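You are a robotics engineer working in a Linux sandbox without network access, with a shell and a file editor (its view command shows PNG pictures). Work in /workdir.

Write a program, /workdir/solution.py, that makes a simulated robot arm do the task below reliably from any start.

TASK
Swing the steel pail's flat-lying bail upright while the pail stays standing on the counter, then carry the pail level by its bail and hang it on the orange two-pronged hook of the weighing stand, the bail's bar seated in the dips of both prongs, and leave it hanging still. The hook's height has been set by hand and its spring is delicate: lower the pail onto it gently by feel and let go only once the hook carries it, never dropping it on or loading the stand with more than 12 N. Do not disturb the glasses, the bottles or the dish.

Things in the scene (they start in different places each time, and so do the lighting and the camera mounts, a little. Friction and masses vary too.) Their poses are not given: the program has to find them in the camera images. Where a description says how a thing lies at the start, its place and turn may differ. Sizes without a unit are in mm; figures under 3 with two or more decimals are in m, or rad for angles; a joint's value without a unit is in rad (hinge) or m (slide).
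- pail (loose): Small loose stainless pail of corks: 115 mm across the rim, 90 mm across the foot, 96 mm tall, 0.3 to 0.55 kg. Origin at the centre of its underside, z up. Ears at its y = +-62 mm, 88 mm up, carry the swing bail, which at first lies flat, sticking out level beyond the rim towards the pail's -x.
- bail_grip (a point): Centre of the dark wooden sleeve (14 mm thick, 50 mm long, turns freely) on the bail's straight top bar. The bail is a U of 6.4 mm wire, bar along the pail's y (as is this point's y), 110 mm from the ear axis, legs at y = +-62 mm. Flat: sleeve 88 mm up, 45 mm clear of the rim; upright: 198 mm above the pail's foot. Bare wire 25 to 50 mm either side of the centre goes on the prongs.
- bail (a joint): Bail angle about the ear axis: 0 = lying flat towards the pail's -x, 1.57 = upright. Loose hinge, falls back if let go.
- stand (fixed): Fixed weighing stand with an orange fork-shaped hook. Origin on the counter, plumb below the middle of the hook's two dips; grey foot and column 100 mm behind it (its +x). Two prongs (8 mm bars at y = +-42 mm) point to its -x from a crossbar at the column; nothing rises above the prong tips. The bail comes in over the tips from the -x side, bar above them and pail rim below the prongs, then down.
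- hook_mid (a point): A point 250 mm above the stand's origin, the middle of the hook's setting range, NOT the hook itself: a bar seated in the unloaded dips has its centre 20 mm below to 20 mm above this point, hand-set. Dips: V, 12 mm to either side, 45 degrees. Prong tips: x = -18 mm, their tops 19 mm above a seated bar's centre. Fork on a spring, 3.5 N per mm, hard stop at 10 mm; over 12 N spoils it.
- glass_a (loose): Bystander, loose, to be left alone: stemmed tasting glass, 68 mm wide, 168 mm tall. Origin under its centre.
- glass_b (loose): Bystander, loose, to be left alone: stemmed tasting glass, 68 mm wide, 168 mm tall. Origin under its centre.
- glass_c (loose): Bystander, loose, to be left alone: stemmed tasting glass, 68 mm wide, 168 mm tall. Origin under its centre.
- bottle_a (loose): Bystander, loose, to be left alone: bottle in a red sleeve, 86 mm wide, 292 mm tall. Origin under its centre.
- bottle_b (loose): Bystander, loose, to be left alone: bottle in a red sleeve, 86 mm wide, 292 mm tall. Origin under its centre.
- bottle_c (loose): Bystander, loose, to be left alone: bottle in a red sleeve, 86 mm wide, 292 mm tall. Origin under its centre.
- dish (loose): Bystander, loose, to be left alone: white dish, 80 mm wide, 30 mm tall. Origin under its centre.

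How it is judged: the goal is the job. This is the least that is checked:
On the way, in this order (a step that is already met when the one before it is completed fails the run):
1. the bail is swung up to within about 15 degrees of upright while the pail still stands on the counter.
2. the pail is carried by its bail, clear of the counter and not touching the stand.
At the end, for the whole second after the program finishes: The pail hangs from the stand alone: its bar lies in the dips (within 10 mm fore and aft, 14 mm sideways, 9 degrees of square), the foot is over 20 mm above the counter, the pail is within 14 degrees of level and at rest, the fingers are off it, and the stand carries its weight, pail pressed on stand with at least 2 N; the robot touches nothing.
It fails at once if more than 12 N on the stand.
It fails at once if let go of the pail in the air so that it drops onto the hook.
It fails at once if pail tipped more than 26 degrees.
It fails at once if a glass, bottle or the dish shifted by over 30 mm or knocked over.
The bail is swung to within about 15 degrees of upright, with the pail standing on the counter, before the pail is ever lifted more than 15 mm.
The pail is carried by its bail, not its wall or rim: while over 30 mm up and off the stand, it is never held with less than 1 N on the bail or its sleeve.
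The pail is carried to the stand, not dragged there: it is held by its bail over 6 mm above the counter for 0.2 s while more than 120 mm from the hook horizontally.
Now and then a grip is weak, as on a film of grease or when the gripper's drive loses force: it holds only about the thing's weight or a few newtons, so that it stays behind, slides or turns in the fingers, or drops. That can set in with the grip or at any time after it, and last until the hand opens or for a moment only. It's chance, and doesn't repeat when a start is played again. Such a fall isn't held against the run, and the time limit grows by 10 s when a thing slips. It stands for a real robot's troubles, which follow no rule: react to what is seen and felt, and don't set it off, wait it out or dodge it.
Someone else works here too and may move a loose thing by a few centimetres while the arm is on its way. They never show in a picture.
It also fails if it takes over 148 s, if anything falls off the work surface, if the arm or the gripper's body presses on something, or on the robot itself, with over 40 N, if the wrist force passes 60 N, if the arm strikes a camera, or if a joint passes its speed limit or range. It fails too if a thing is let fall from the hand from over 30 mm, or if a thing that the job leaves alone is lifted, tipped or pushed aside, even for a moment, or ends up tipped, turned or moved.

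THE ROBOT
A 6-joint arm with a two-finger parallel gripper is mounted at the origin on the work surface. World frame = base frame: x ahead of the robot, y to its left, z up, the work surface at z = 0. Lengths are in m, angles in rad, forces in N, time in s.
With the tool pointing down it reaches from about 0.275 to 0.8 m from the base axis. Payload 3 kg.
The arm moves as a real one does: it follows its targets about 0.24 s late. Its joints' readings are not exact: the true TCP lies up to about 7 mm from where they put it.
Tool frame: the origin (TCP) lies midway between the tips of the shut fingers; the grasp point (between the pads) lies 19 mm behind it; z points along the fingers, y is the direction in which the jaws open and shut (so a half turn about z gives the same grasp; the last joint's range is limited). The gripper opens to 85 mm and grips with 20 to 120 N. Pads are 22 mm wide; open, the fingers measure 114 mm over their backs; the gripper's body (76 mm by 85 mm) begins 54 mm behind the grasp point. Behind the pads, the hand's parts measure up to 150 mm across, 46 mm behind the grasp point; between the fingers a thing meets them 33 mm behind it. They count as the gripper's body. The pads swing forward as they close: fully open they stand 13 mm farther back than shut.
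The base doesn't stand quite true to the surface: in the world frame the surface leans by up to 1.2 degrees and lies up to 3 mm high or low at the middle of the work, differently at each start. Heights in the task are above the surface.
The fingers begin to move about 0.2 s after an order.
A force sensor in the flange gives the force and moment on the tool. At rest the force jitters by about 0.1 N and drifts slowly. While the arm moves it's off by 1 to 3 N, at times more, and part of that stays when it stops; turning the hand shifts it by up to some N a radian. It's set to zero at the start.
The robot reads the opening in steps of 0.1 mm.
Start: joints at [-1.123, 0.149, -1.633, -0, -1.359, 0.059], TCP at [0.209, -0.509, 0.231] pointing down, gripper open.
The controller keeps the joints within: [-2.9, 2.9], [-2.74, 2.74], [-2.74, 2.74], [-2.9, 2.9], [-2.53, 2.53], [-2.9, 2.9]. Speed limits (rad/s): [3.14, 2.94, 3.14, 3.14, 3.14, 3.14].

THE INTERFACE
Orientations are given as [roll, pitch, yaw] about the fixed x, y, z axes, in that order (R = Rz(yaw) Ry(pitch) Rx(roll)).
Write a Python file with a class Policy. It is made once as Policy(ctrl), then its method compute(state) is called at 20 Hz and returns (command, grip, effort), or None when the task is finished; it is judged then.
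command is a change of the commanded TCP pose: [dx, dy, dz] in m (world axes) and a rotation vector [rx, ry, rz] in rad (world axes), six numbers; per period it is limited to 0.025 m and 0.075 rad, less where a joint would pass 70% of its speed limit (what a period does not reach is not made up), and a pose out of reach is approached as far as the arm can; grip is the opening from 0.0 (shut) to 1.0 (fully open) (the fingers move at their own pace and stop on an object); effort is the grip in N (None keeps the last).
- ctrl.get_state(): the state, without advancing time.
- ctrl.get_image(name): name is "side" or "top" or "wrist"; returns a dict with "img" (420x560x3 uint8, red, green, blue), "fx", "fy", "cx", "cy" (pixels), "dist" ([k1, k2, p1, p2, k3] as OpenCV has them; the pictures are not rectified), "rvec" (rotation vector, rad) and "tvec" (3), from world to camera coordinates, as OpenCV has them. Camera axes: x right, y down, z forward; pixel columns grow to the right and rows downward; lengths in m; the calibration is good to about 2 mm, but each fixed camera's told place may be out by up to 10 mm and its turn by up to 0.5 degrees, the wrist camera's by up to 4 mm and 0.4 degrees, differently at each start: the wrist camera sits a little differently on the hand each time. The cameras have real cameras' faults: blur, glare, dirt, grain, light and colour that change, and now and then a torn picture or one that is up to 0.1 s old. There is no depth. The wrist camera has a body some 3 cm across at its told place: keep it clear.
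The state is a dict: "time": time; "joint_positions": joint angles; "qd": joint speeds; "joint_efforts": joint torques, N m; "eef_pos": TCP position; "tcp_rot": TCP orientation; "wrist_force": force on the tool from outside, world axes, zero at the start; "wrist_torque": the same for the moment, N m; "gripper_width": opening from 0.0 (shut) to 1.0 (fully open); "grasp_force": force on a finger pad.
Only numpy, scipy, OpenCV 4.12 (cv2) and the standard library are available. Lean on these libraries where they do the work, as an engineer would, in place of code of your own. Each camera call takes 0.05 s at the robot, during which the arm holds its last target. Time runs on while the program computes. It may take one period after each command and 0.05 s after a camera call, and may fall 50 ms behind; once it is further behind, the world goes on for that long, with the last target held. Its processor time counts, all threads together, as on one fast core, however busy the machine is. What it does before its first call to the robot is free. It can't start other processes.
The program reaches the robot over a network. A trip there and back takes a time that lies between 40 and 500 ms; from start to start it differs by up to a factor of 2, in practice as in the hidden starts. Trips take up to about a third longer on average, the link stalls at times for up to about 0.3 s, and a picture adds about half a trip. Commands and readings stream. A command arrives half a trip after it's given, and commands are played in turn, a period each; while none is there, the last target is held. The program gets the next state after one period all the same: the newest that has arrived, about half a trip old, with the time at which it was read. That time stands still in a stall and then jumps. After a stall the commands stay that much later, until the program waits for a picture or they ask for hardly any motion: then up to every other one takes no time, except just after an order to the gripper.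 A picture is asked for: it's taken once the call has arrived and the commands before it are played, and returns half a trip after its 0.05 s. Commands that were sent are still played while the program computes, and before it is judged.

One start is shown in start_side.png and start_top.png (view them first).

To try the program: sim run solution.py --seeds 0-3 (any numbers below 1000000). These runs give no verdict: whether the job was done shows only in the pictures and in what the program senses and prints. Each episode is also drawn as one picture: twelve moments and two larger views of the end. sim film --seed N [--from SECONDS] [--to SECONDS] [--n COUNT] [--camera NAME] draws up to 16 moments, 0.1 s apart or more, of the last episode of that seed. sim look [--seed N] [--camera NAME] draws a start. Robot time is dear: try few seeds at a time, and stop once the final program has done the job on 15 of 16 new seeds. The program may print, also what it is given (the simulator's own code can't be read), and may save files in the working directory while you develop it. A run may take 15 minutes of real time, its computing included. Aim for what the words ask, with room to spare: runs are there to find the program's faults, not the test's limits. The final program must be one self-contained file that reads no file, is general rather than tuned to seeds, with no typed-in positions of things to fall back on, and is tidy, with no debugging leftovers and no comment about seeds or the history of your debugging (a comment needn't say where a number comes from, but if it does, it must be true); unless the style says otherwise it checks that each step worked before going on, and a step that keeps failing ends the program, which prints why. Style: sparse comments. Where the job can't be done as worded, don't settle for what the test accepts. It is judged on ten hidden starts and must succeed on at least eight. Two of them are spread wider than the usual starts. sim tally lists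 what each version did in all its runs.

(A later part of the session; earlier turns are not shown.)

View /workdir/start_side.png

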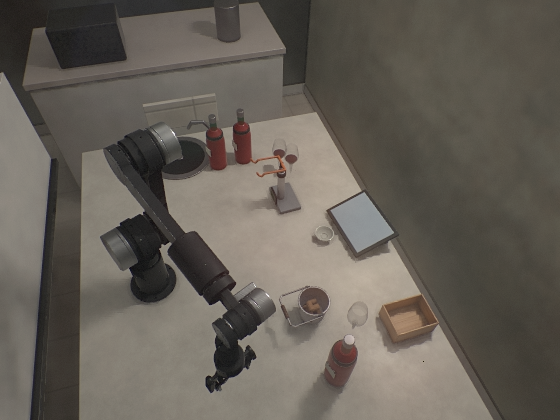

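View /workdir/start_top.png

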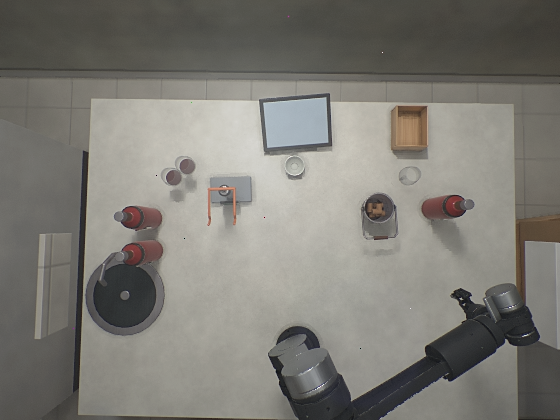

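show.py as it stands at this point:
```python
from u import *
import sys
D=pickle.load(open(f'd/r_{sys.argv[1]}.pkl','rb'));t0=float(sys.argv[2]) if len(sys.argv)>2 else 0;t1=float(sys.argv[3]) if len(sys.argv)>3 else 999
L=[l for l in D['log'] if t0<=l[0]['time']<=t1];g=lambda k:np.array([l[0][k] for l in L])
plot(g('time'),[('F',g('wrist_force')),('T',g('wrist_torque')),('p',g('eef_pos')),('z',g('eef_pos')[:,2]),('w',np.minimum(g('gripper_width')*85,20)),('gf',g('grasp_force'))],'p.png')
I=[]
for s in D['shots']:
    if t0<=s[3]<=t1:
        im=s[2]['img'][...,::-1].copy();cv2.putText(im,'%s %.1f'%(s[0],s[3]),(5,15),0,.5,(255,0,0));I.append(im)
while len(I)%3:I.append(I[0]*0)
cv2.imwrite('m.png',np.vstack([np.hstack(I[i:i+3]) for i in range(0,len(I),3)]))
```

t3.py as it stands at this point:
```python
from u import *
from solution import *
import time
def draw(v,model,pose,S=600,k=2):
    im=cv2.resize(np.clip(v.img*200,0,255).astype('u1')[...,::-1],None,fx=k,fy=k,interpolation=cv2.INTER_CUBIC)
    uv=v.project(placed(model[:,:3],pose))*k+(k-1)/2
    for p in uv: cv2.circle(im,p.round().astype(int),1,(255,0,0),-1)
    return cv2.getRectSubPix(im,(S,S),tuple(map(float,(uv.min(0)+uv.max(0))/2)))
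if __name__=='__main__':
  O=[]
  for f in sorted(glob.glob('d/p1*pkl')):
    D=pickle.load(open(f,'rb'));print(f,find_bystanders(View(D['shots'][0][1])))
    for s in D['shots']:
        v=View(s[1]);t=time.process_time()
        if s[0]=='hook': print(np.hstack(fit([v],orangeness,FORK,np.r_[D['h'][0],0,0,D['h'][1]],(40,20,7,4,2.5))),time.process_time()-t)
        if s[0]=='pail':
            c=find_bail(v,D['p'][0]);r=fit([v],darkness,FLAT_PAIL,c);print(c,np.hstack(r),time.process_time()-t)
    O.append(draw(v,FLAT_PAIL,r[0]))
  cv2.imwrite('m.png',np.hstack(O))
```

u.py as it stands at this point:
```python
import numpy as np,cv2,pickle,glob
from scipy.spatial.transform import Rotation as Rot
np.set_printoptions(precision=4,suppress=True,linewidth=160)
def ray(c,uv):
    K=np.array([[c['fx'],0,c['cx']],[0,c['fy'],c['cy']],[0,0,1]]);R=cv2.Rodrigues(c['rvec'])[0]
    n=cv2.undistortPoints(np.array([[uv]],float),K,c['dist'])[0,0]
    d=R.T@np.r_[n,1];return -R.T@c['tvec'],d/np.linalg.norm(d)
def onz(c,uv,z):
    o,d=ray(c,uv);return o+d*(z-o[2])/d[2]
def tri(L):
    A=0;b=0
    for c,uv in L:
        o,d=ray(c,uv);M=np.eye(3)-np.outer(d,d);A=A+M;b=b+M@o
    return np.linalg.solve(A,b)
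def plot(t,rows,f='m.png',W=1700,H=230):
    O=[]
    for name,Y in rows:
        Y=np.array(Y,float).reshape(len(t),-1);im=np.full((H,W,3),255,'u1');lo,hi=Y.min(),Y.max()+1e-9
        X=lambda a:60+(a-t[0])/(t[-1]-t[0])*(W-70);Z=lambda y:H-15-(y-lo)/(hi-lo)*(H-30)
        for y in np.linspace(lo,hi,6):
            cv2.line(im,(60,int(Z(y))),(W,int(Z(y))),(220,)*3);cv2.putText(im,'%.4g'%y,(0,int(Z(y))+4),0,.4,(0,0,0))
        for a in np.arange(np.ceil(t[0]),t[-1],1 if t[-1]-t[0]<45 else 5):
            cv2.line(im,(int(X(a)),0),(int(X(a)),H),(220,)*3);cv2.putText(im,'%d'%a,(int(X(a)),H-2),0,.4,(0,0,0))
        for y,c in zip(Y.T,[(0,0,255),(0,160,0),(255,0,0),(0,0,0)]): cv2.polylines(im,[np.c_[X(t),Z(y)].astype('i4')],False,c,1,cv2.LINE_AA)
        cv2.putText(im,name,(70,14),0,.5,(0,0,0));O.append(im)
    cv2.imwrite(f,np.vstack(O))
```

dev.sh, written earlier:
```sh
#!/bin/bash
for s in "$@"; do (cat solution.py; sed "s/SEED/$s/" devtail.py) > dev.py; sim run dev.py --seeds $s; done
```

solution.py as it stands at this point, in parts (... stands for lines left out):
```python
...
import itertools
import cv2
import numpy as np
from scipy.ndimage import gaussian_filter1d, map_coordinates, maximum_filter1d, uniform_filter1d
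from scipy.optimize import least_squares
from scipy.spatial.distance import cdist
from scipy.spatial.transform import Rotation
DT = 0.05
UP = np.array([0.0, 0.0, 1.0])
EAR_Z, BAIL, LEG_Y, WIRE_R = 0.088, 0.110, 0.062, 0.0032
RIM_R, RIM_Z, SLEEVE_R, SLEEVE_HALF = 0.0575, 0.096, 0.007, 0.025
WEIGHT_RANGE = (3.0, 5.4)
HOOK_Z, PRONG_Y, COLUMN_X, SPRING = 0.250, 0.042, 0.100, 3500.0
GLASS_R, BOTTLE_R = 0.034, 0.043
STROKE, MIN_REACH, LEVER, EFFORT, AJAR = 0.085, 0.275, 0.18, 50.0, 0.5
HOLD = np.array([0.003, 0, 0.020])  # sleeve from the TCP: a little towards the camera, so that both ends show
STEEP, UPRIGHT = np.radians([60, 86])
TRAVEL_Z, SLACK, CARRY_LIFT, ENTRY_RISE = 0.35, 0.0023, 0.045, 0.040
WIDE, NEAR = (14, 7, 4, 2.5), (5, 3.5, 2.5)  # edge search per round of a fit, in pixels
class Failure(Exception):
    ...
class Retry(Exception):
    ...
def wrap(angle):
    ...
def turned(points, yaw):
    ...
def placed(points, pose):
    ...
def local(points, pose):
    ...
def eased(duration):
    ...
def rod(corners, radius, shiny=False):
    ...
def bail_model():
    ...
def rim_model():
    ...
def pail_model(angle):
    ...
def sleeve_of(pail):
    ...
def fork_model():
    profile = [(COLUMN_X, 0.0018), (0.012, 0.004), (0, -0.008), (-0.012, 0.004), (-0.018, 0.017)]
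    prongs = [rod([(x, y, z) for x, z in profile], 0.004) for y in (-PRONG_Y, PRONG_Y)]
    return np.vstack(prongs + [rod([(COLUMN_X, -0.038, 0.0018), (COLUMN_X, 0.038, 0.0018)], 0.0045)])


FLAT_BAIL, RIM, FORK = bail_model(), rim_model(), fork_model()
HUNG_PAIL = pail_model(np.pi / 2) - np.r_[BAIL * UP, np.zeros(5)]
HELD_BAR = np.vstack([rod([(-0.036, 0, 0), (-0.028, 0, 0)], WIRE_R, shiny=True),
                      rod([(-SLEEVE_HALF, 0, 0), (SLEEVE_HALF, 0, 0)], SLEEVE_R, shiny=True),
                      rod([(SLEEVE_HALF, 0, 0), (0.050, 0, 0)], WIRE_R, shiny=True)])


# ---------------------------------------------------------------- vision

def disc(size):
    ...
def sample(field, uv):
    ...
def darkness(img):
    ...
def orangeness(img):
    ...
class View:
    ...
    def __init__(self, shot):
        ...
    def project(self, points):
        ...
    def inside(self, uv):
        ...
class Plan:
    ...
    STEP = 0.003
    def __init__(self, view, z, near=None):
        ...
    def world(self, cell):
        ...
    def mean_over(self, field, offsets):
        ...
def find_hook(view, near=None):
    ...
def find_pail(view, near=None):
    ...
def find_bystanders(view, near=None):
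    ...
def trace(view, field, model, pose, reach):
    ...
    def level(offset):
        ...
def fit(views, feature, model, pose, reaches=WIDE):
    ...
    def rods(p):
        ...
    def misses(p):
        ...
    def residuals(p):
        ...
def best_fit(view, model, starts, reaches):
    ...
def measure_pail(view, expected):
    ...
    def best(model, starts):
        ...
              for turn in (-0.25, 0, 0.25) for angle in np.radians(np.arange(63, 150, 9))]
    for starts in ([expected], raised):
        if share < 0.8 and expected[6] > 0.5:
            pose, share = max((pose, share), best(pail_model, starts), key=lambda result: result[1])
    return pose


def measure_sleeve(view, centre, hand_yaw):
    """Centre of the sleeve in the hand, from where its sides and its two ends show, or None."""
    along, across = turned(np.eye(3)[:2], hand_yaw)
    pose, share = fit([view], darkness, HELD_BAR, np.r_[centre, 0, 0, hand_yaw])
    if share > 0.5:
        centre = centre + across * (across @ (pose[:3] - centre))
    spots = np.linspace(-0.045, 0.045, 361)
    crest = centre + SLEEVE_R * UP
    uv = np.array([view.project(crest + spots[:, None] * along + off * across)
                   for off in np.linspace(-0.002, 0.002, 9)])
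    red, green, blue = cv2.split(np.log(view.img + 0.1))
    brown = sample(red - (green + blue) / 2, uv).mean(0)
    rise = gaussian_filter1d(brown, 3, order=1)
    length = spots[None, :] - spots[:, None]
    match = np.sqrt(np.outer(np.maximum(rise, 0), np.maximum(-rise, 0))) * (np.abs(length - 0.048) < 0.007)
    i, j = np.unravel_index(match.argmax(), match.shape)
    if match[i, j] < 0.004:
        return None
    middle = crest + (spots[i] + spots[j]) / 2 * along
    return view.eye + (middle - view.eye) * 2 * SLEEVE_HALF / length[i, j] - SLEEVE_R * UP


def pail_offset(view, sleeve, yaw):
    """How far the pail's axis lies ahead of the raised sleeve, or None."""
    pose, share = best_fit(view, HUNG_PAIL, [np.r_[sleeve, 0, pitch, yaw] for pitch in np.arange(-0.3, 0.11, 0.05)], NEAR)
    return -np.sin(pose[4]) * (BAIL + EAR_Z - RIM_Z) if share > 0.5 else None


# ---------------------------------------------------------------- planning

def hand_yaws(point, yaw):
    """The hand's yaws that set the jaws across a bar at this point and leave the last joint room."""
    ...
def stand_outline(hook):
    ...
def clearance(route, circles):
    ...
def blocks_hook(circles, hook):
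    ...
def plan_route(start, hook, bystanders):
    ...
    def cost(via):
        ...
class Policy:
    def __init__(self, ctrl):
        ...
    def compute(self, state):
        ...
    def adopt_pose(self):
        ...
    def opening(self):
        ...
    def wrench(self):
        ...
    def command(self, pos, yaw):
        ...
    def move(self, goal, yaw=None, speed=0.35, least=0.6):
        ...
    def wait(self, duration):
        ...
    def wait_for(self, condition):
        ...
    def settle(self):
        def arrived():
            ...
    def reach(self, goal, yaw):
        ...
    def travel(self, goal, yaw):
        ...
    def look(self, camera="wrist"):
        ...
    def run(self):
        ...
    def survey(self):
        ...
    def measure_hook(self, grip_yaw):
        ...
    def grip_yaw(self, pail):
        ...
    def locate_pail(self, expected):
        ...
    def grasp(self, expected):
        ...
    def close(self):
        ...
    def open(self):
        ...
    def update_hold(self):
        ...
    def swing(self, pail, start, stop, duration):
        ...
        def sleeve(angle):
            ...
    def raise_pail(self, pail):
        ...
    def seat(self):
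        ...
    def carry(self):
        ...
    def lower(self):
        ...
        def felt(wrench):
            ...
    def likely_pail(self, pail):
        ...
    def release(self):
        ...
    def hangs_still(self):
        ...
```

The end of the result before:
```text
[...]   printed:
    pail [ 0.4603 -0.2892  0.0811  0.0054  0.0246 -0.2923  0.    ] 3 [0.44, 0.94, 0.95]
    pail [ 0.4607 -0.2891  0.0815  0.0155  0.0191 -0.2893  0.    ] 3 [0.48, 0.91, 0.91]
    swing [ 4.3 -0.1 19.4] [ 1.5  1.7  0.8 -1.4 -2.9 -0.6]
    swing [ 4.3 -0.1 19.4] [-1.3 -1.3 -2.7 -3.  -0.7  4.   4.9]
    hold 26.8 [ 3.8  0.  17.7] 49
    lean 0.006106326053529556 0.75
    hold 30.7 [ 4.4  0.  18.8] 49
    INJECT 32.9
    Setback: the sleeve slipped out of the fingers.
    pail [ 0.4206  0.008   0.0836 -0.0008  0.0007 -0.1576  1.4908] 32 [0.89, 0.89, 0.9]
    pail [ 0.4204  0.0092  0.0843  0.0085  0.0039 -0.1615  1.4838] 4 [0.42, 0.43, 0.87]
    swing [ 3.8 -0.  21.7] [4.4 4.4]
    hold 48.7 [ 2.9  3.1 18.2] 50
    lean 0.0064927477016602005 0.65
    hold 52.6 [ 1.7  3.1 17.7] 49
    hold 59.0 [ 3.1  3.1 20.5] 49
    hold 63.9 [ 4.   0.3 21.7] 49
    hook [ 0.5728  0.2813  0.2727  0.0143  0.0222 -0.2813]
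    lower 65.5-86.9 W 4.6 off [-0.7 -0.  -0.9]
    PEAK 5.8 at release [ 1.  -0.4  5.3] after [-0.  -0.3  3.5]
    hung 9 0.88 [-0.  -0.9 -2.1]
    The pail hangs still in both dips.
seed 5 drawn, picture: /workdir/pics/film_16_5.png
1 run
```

```bash
cd /workdir; python3 show.py 5 43 88; cat > t8.py <<'E'
from t3 import *
O=[]
def lat(view,centre,yaw):
    along, across = turned(np.eye(3)[:2], yaw)
    offs=np.linspace(-.016,.016,161)
    uv=np.array([view.project(centre+a*along+offs[:,None]*across) for a in np.linspace(-.012,.012,25)])
    red, green, blue = cv2.split(np.log(view.img + 0.1))
    r=gaussian_filter1d(sample(red - (green + blue) / 2, uv).mean(0),3,order=1)
    L=offs[None]-offs[:,None];m=np.sqrt(np.outer(np.maximum(r,0),np.maximum(-r,0)))*(abs(L-.0135)<.003)
    i,j=np.unravel_index(m.argmax(),m.shape);return '%.1f w%.1f %.3f'%((offs[i]+offs[j])*500,L[i,j]*1e3,m[i,j])
for sd in (3,4,5,6,11,13,16,18):
  D=pickle.load(open(f'd/r_{sd}.pkl','rb'));print(sd,end=': ')
  for s in D['shots']:
    if 'update_hold' in s[0]:
        v=View(s[2]);c=s[4]+[0,0,.019];print('%.1f'%(turned(measure_sleeve(v,c,s[5])-s[4],-s[5])[1]*1e3),lat(v,c,s[5]),end=' | ')
        if sd in(5,13):O.append(cv2.resize(s[2]['img'][140:350,240:320,::-1],None,fx=2,fy=2))
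  print()
cv2.imwrite('m.png',np.hstack(O))
E
python3 t8.py
```

View /workdir/m.png

View /workdir/p.png

```text
3: -0.2 -0.5 w12.6 0.021 | -0.3 -0.1 w12.6 0.021 | 0.3 0.4 w12.4 0.021 | 0.0 0.2 w12.4 0.022 | 
4: 0.0 0.7 w12.6 0.016 | 0.0 0.1 w12.6 0.016 | 0.0 0.7 w12.2 0.012 | 0.4 0.5 w12.2 0.013 | 
5: -0.0 0.2 w12.4 0.023 | -0.0 -0.4 w12.4 0.022 | 1.1 1.4 w12.8 0.023 | -0.6 -0.2 w13.2 0.023 | 0.0 -0.5 w13.0 0.021 | 0.0 -0.2 w13.2 0.022 | 
6: -1.1 0.1 w13.0 0.008 | -0.0 -1.5 w10.6 0.008 | 0.0 -0.6 w12.8 0.006 | 0.0 -1.0 w11.6 0.008 | 
11: -0.0 -0.5 w12.2 0.016 | -0.8 -0.2 w12.4 0.016 | 0.0 -0.2 w12.4 0.012 | 0.0 -0.3 w12.2 0.012 | 
13: 0.0 -1.5 w13.0 0.026 | 0.0 -1.5 w13.0 0.026 | 0.0 -1.7 w13.0 0.026 | 0.0 -1.4 w12.8 0.025 | 
16: 0.0 1.4 w12.8 0.007 | 0.0 1.2 w12.8 0.008 | 0.0 0.4 w11.2 0.012 | 0.0 1.2 w12.8 0.012 | 
18: -0.0 1.0 w10.8 0.002 | 0.0 0.1 w12.2 0.002 | 0.0 1.1 w10.6 0.005 | 0.0 1.3 w10.6 0.005 | 0.0 1.1 w10.6 0.004 |
```

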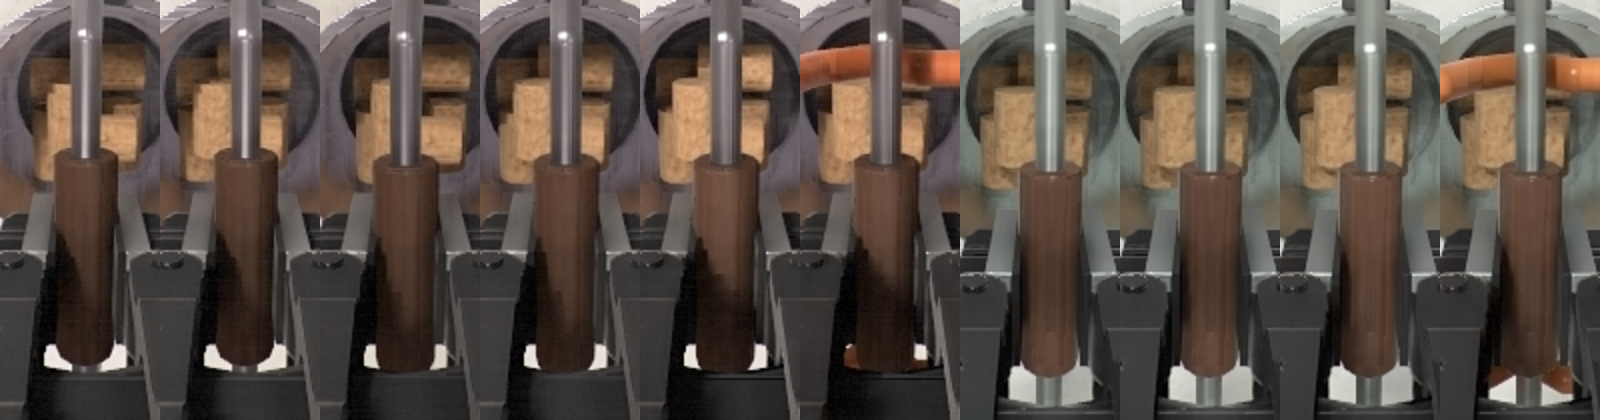

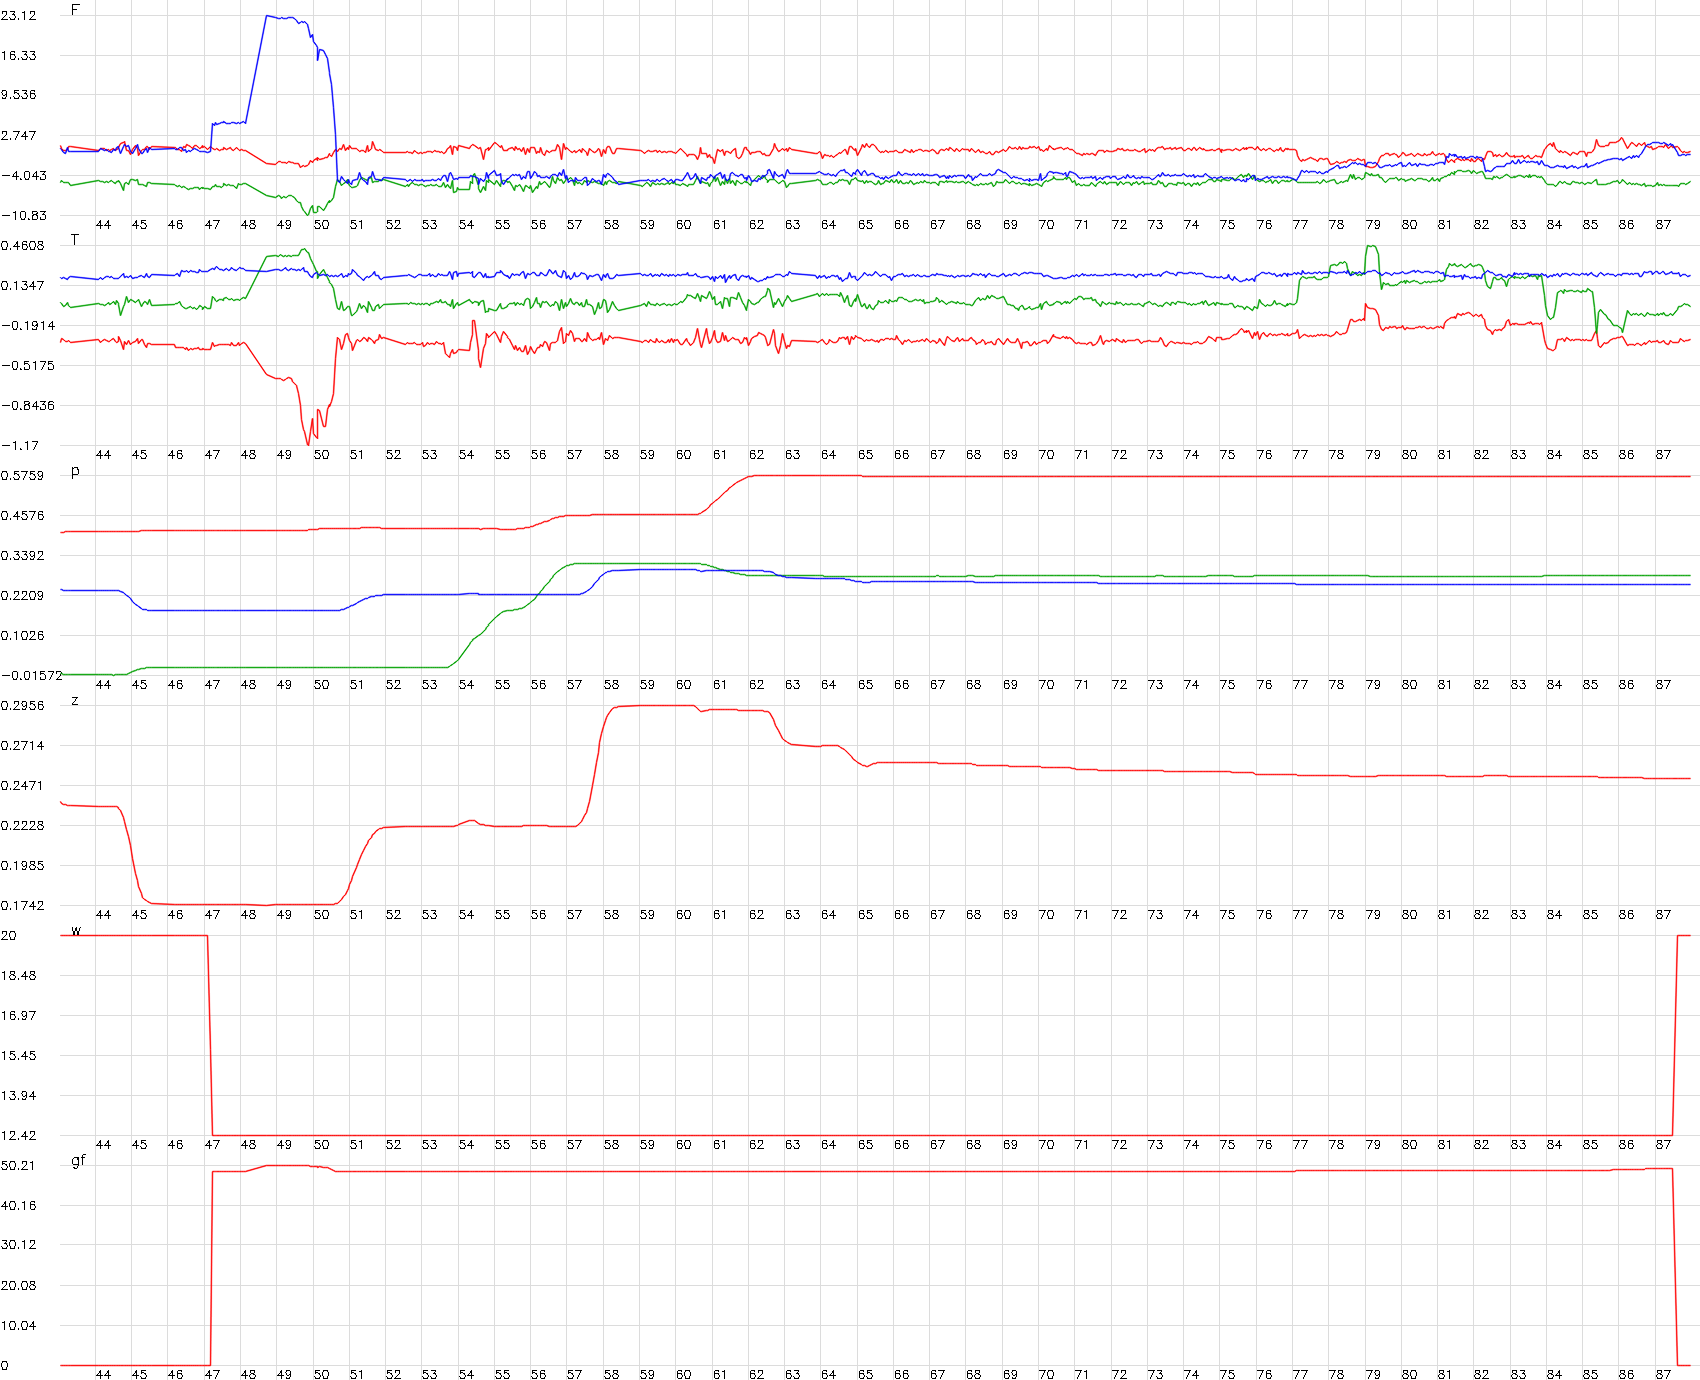

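```bash
cd /workdir; cat > ed.py <<'E'
s=open('solution.py').read()
def R(a,b):
    global s
    assert a in s,a
    s=s.replace(a,b);open('solution.py','w').write(s)
def B(a,b,new):
    global s
    i=s.index(a);j=s.index(b,i);s=s[:i]+new+s[j:];open('solution.py','w').write(s)
E
python3 - <<'E'
from ed import *
B("HELD_BAR =","\n\n# -----","")
B("def measure_sleeve(","def pail_offset",'''def measure_sleeve(view, centre, hand_yaw):
    """Centre of the gripped sleeve, from the jaws' mirror line and the sleeve's two ends, or None."""
    along, across = turned(np.eye(3)[:2], hand_yaw)
    red, green, blue = cv2.split(np.log(view.img + 0.1))

    def patch(field, origin, lengths, widths):
        return sample(field, np.array([view.project(origin + s * along + np.outer(widths, across)) for s in lengths]))

    widths = np.linspace(-0.02, 0.02, 201)
    edges = np.abs(gaussian_filter1d(patch(green, centre, np.linspace(-0.028, 0.06, 45), widths), 1.5, order=1)) ** 0.5
    strips = np.lib.stride_tricks.sliding_window_view(edges - edges.mean(1, keepdims=True), 131, axis=1)
    centre = centre + across * widths[65 + np.sum(strips * strips[..., ::-1], axis=(0, 2)).argmax()]

    spots = np.linspace(-0.045, 0.045, 361)
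    crest = centre + SLEEVE_R * UP
    wood = patch(2 * red - 2 * green - blue, crest, spots, np.linspace(-0.002, 0.002, 9)).mean(1)
    rise = gaussian_filter1d(wood, 3, order=1)
    length = spots[None, :] - spots[:, None]
    match = np.sqrt(np.outer(np.maximum(rise, 0), np.maximum(-rise, 0))) * (np.abs(length - 0.0485) < 0.0055)
    i, j = np.unravel_index(match.argmax(), match.shape)
    if match[i, j] < 0.012:
        return None
    middle = crest + (spots[i] + spots[j]) / 2 * along
    return view.eye + (middle - view.eye) * 2 * SLEEVE_HALF / length[i, j] - SLEEVE_R * UP


''')
E
cat > t8.py <<'E'
from u import *
exec(open('solution.py').read().replace("    if match[i, j] < 0.012","    print('%.3f'%match[i,j],end='')\n    if match[i, j] < 0.012"))
O=[]
for sd in (3,4,5,6,11,13,16,18):
  D=pickle.load(open(f'd/r_{sd}.pkl','rb'));print(sd,end=': ')
  for s in D['shots']:
    if 'update_hold' in s[0]:
        v=View(s[2]);c=s[4]+[0,0,.019];r=measure_sleeve(v,c,s[5]);print(None if r is None else (turned(r-s[4],-s[5])*1e3).round(1),end=' | ')
        if sd in(6,18):O.append(cv2.resize(s[2]['img'][140:350,240:320,::-1],None,fx=2,fy=2))
  print()
cv2.imwrite('m.png',np.hstack(O))
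E
python3 t8.py
```

View /workdir/m.png

```text
3: 0.076[ 2.5 -0.4 21.3] | 0.073[ 2.4  0.2 19.6] | 0.075[ 2.6  0.4 20.1] | 0.065[ 2.5  0.2 20.7] | 
4: 0.024[-0.9  0.6 14.2] | 0.025[-1.1 -0.  14.2] | 0.034[ 0.3  0.6 16. ] | 0.035[ 1.   0.4 16.6] | 
5: 0.077[ 4.5 -0.  19. ] | 0.078[ 5.1 -0.4 20.2] | 0.068[ 4.1  1.4 20.1] | 0.067[ 4.4 -0.4 21.8] | 0.064[ 4.1 -0.6 21.8] | 0.059[ 4.5 -0.2 22.4] | 
6: 0.058[ 1.8 -0.4 20.7] | 0.057[ 1.6 -0.6 20.7] | 0.079[ 1.8 -0.6 20.7] | 0.076[ 1.6 -0.6 20.7] | 
11: 0.091[ 0.9 -0.6 19.6] | 0.088[ 1.2 -0.4 19.6] | 0.096[ 0.7 -0.4 19.6] | 0.093[ 1.4 -0.6 20.2] | 
13: 0.090[ 2.5 -1.6 21.3] | 0.088[ 2.1 -1.6 20.7] | 0.085[ 2.2 -1.8 21.3] | 0.082[ 2.3 -1.6 20.7] | 
16: 0.066[ 1.7  1.6 21.3] | 0.073[ 2.2  1.4 21.3] | 0.076[ 1.8  1.4 20.7] | 0.088[ 2.4  1.4 21.8] | 
18: 0.071[ 1.6  0.  20.1] | 0.070[ 1.8 -0.2 20.7] | 0.076[ 1.7 -0.2 21.3] | 0.076[ 1.8  0.  20.7] | 0.065[ 2.  -0.2 21.3] |
```

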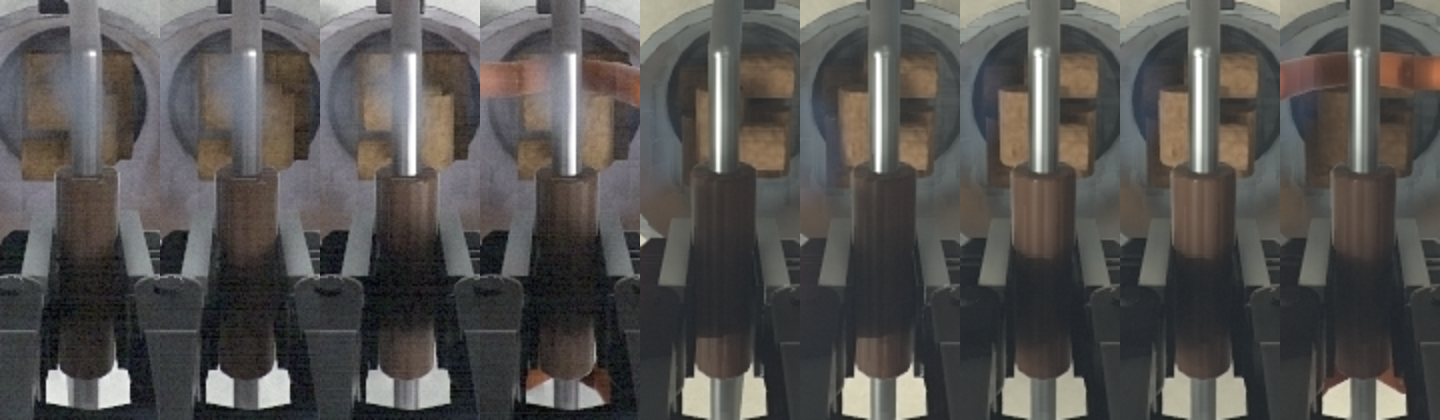

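```bash
cd /workdir; python3 - <<'E'
from ed import *
B("    middle = crest + (spots","def pail_offset",'''    # The far end shows at the sleeve's crest, the near end where the wire enters it.
    far, near = crest + np.outer(spots[[i, j]], along) - view.eye
    span = 2 * SLEEVE_HALF * along - (SLEEVE_R - WIRE_R) * UP
    scale = np.linalg.lstsq(np.c_[-far, near], span, rcond=None)[0][0]
    return view.eye + scale * far + SLEEVE_HALF * along - SLEEVE_R * UP


''')
R("np.abs(length - 0.0485) < 0.0055","np.abs(length - 0.049) < 0.0055")
from u import *
D=pickle.load(open('d/r_4.pkl','rb'));cv2.imwrite('b.png',np.hstack([cv2.resize(s[2]['img'][140:360,230:330,::-1],None,fx=3,fy=3) for s in D['shots'][5:10]]))
E
python3 t8.py
```

View /workdir/b.png

```text
3: 0.076[ 0.4 -0.4 18.5] | 0.073[ 0.3  0.2 16.8] | 0.075[ 0.5  0.4 17.4] | 0.065[ 0.4  0.2 17.9] | 
4: 0.024[-3.1  0.6 11.1] | 0.025[-3.4 -0.  11.1] | 0.034[-1.9  0.6 13.1] | 0.035[-1.2  0.4 13.7] | 
5: 0.077[ 2.6 -0.  16.4] | 0.078[ 3.2 -0.4 17.5] | 0.068[ 2.1  1.4 17.5] | 0.067[ 2.4 -0.4 19.2] | 0.064[ 2.1 -0.6 19.2] | 0.059[ 2.6 -0.2 19.7] | 
6: 0.058[-0.4 -0.4 17.9] | 0.057[-0.6 -0.6 17.8] | 0.079[-0.4 -0.6 17.8] | 0.076[-0.6 -0.6 17.8] | 
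11: 0.091[-1.3 -0.6 16.7] | 0.088[-1.  -0.4 16.7] | 0.096[-1.5 -0.4 16.7] | 0.093[-0.8 -0.6 17.3] | 
13: 0.090[ 0.4 -1.6 18.5] | 0.088[-0.1 -1.6 17.9] | 0.085[ 0.1 -1.8 18.5] | 0.082[ 0.2 -1.6 17.9] | 
16: 0.066[-0.4  1.6 18.4] | 0.073[ 0.1  1.4 18.5] | 0.076[-0.4  1.4 17.9] | 0.088[ 0.3  1.4 19. ] | 
18: 0.071[-0.6 -0.  17.3] | 0.070[-0.4 -0.2 17.9] | 0.076[-0.4 -0.2 18.4] | 0.076[-0.4 -0.  17.9] | 0.065[-0.2 -0.2 18.5] |
```

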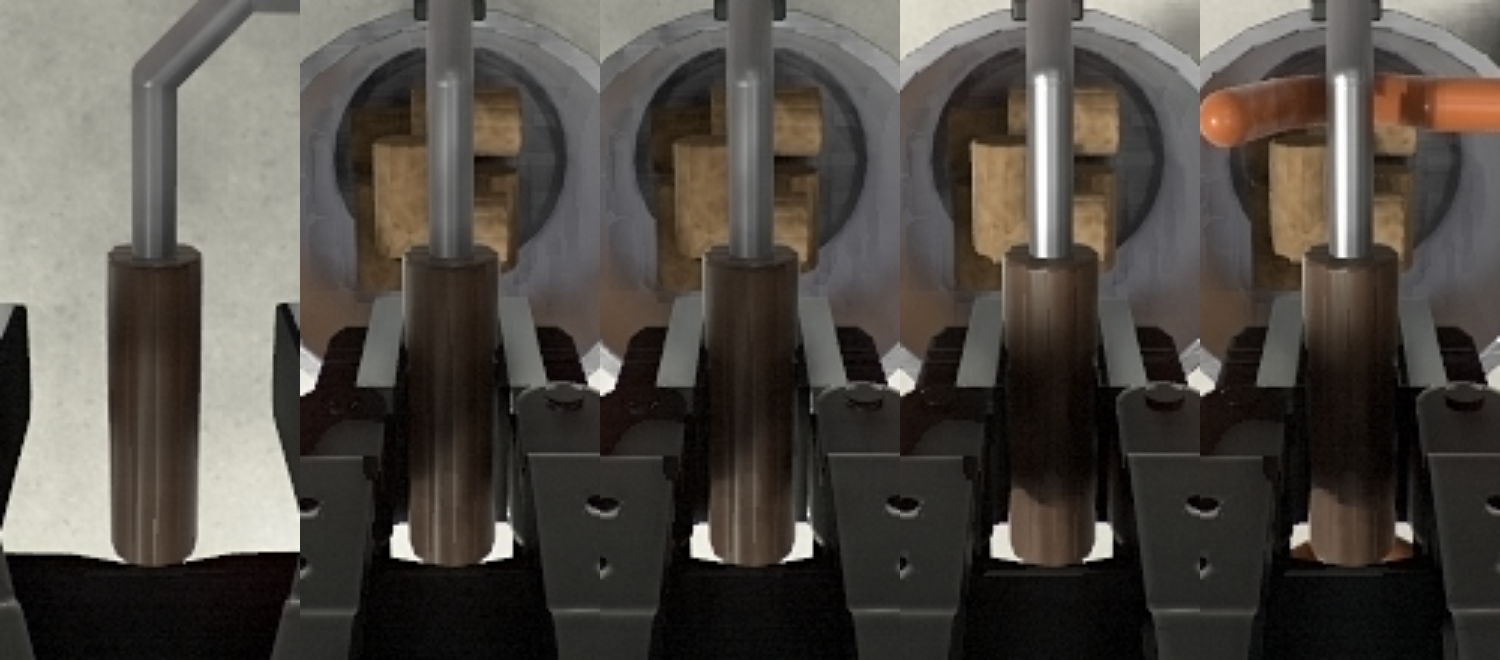

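```bash
cd /workdir; python3 - <<'E'
from ed import *
R('''            centre = measure_sleeve(self.look(), sleeve_of(pail), yaw)
            if centre is not None and np.linalg.norm((centre - sleeve_of(pail))[:2]) < 0.007:
                self.hold = turned(centre - self.pos, -yaw)
''','''            seen, share = fit([self.look()], darkness, pail_model(pail[6]), pail, NEAR)
            if share > 0.45 and np.linalg.norm((sleeve_of(seen) - sleeve_of(pail))[:2]) < 0.005:
                self.hold = HOLD
''')
R("np.array([0.003, 0, 0.020])","np.array([0.004, 0, 0.021])")
R('''                before, self.hold = self.hold, turned(centre - self.pos, -self.yaw)
''','''                x, y, z = turned(centre - self.pos, -self.yaw)
                self.midlines.append(y)
                before, self.hold = self.hold, np.array([x, np.median(self.midlines), min(z, HOLD[2])])
''')
R('''        self.steps = self.run()''','''        self.midlines = []
        self.steps = self.run()''')
R('''            yield from self.swing(pail, pail[6], STEEP, 2.0)
''','''            yield from self.swing(pail, pail[6], STEEP, 2.0)
        else:
            yield from self.move(self.pos + 0.001 * UP, least=0.2)
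''')
R("self.seat() + 0.009 * UP, least=0.8","self.seat() + 0.007 * UP, least=1.4")
R("self.seat()) > 0.013","self.seat()) > 0.015")
R("round(35 / DT)","round(45 / DT)")
E
cat >> devtail.py <<'E'
_B1 = Policy
class Policy(_B1):
    def close(s):
        print('grasp share', _Q[-1]); return (yield from super().close())
E
./dev.sh 100 101 102 103 104 105 | grep -v -e drawn -e '^1 run'
```

```text
seed 100: ran (64.68 s, 1.31 s of it while the program computed)
  peaks (forces smoothed over 0.04 s; joint_speed as a share of its limit): {'wrist_N': 6.52, 'joint_speed': 0.35}
  printed:
    pail [ 0.6046  0.1379  0.0891 -0.0003  0.0314 -0.3037  0.    ] 5 [0.47, 0.95, 0.95]
    pail [ 0.6046  0.1385  0.09   -0.0092  0.0261 -0.3033  0.    ] 5 [0.58, 0.91, 0.91]
    grasp share 0.67
    swing [ 4.  0. 21.] [ 1.3  0.6  1.2 -1.1  0.  -1.5]
    swing [ 4.  0. 21.] [ 1.8  1.  -1.1 -1.8 -0.7  0.3  1.5]
    hold 27.1 [ 3.2  1.4 17.2] 49
    lean 0.004773183727192364 0.77
    hold 31.1 [ 3.4  1.3 17.5] 49
    hold 38.3 [ 2.8  1.2 16.6] 49
    hold 42.9 [ 2.7  1.2 16.8] 49
    hook [ 0.5416 -0.1803  0.2394 -0.0069  0.0401  0.2362]
    lower 44.8-55.5 W 4.3 off [ 0.7 -0.  -0.7]
    PEAK 4.7 at release [ 1.6 -1.   3.8] after [-0.6 -0.2  4.5]
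    hung 9 0.9 [ 0.1 -1.2 -2.2]
    The pail hangs still in both dips.
seed 101: ran (65.44 s, 1.31 s of it while the program computed)
  peaks (forces smoothed over 0.04 s; joint_speed as a share of its limit): {'wrist_N': 5.91, 'joint_speed': 0.23}
  printed:
    pail [ 0.6191 -0.108   0.0924 -0.0198  0.0087  0.1589  0.    ] 5 [0.44, 0.95, 0.95]
    pail [ 0.6192 -0.1072  0.0932 -0.0163 -0.0003  0.1626  0.    ] 5 [0.55, 0.88, 0.89]
    grasp share 0.72
    swing [ 4.  0. 21.] [ 2.7  3.   2.4 -2.2 -2.1  0.3]
    swing [ 4.  0. 21.] [-0.4  0.2 -0.5 -0.6  1.5  3.4  4.7]
    hold 28.3 [ 4.8  0.6 17.9] 49
    lean 0.00824684235627716 0.73
    hold 32.5 [ 4.4  0.5 17.7] 49
    hold 39.3 [ 4.1  0.4 18.1] 49
    hold 43.8 [ 4.5  0.4 17.9] 49
    hook [ 0.591   0.175   0.2398 -0.0138  0.0007 -0.084 ]
    lower 45.6-56.2 W 4.8 off [-0.1  0.   0.1]
    PEAK 5.5 at release [ 1.4 -0.2  5. ] after [ 0.3 -0.1  4.4]
    hung 9 0.93 [-0.1 -0.8 -1.1]
    The pail hangs still in both dips.
seed 102: ran (65.54 s, 1.29 s of it while the program computed)
  peaks (forces smoothed over 0.04 s; joint_speed as a share of its limit): {'wrist_N': 5.08, 'joint_speed': 0.27}; upsets: ['pail was moved 26 mm at 13.8 s']
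  printed:
    pail [ 0.6024  0.1631  0.0863  0.014   0.0245 -0.2437  0.    ] 4 [0.45, 0.45, 0.93]
    pail [ 0.6025  0.164   0.087  -0.001   0.0184 -0.2413  0.    ] 5 [0.53, 0.85, 0.86]
    grasp share 0.56
    swing [ 4.  0. 21.] [ 1.6  1.5  1.2 -2.1 -0.9 -0.6]
    swing [ 4.  0. 21.] [-1.8 -0.5 -1.2 -1.7 -1.6  0.6  1.9]
    hold 28.5 [ 3.4  1.6 17.8] 49
    lean 0.005638452930434285 0.68
    hold 32.7 [ 3.9  1.6 18.1] 49
    hold 40.0 [ 3.7  1.6 17.8] 49
    hold 44.6 [ 3.6  1.6 18.1] 49
    hook [ 0.5943 -0.2517  0.2334  0.0026  0.0272  0.0354]
    lower 46.4-56.2 W 2.8 off [ 0.5 -0.  -0.4]
    PEAK 5.2 at release [3.3 0.8 3.5] after [0.2 0.2 2.9]
    hung 9 0.88 [-0.2 -0.9 -2.8]
    The pail hangs still in both dips.
seed 103: ran (74.76 s, 1.19 s of it while the program computed)
  peaks (forces smoothed over 0.04 s; joint_speed as a share of its limit): {'wrist_N': 5.72, 'joint_speed': 0.38}; upsets: ['pail was moved 18 mm at 14.9 s']
  printed:
    pail [ 0.6081 -0.2931  0.088  -0.0162  0.013   0.5111  0.    ] 3 [0.27, 0.42, 0.92]
    pail [ 0.604  -0.2895  0.0883 -0.0118  0.0101  0.5129  0.    ] 4 [0.48, 0.86, 0.86]
    grasp share 0.65
    swing [ 4.  0. 21.] [ 2.   1.6 -1.2 -0.4  0.1 -2.8]
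    swing [ 4.  0. 21.] [-1.5  0.5  0.1  1.2  2.6  5.3  3.9]
    hold 33.0 [ 2.3 -1.3 16. ] 49
    lean 0.0024914831574799714 0.73
    hold 36.8 [ 2.9 -1.4 16.8] 49
    hold 48.6 [ 2.  -1.3 15.9] 49
    hold 52.8 [ 2.3 -1.3 17.3] 49
    hook [ 0.5417  0.2785  0.2469 -0.0076  0.013   0.0891]
    lower 54.5-66.3 W 4.2 off [-0.1 -0.  -1.4]
    PEAK 5.3 at release [1.3 1.8 4.4] after [1.5 0.7 3.9]
    hung 9 0.89 [-0.2  0.3 -3.3]
    The pail hangs still in both dips.
seed 104: ran (66.56 s, 1.27 s of it while the program computed)
  peaks (forces smoothed over 0.04 s; joint_speed as a share of its limit): {'wrist_N': 3.65, 'joint_speed': 0.4}
  printed:
    pail [ 0.6616  0.0944  0.0907  0.0084  0.0329 -0.8377  0.    ] 5 [0.55, 0.9, 0.92]
    pail [ 0.6614  0.0955  0.0914  0.0158  0.0248 -0.8357  0.    ] 5 [0.52, 0.9, 0.9]
    grasp share 0.64
    swing [ 4.  0. 21.] [ 2.2  2.3  2.4 -1.1 -0.3 -0.3]
    swing [ 4.  0. 21.] [-0.4  0.7  0.4 -0.1 -0.7 -0.4 -2.5]
    hold 27.8 [ 2.4  1.6 16. ] 49
    lean 0.0029219409591307744 0.82
    hold 32.0 [ 2.8  1.8 16.3] 49
    hold 39.7 [ 2.2  1.8 15.4] 49
    hold 44.3 [ 1.8  1.8 15.6] 49
    hook [ 0.4705 -0.2018  0.2622  0.0021  0.0291 -0.0576]
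    lower 46.2-57.4 W 3.4 off [ 0.   0.  -2.6]
    PEAK 3.2 at release [-1.1  0.2  2.2] after [-0.1 -0.   2.8]
    hung 9 0.88 [ 0.2  2.2 -2. ]
    The pail hangs still in both dips.
seed 105: ran (65.79 s, 1.32 s of it while the program computed)
  peaks (forces smoothed over 0.04 s; joint_speed as a share of its limit): {'wrist_N': 5.52, 'joint_speed': 0.27}; upsets: ['pail was moved 29 mm at 14.7 s']
  printed:
    pail [ 0.6063  0.1527  0.0925 -0.0071  0.0453 -0.2645  0.    ] 5 [0.55, 0.94, 0.96]
    pail [ 0.6277  0.1724  0.0943 -0.019   0.0241 -0.2621  0.    ] 5 [0.4, 0.55, 0.79]
    grasp share 0.65
    swing [ 4.  0. 21.] [ 1.9  2.1  1.7 -1.9 -1.1 -0.2]
    swing [ 4.  0. 21.] [-0.3 -0.1 -0.4 -1.2 -0.4  0.9  2.9]
    hold 26.1 [ 0.7 -2.6 14.1] 49
    lean 0.005656710695285065 0.68
    hold 29.8 [ 0.8 -2.6 13.6] 49
    hold 37.5 [ 0.7 -2.6 13.8] 49
    hold 41.6 [ 0.8 -2.6 14. ] 49
    hook [ 0.5443 -0.2962  0.2471 -0.0156  0.0315  0.0257]
    lower 43.3-57.6 W 4.8 off [-0.1  0.  -4.1]
    PEAK 5.7 at release [3.  2.2 3.7] after [0.4 0.4 4.1]
    hung 9 0.83 [-0.4 -4.1 -3.1]
    The pail hangs still in both dips.
```

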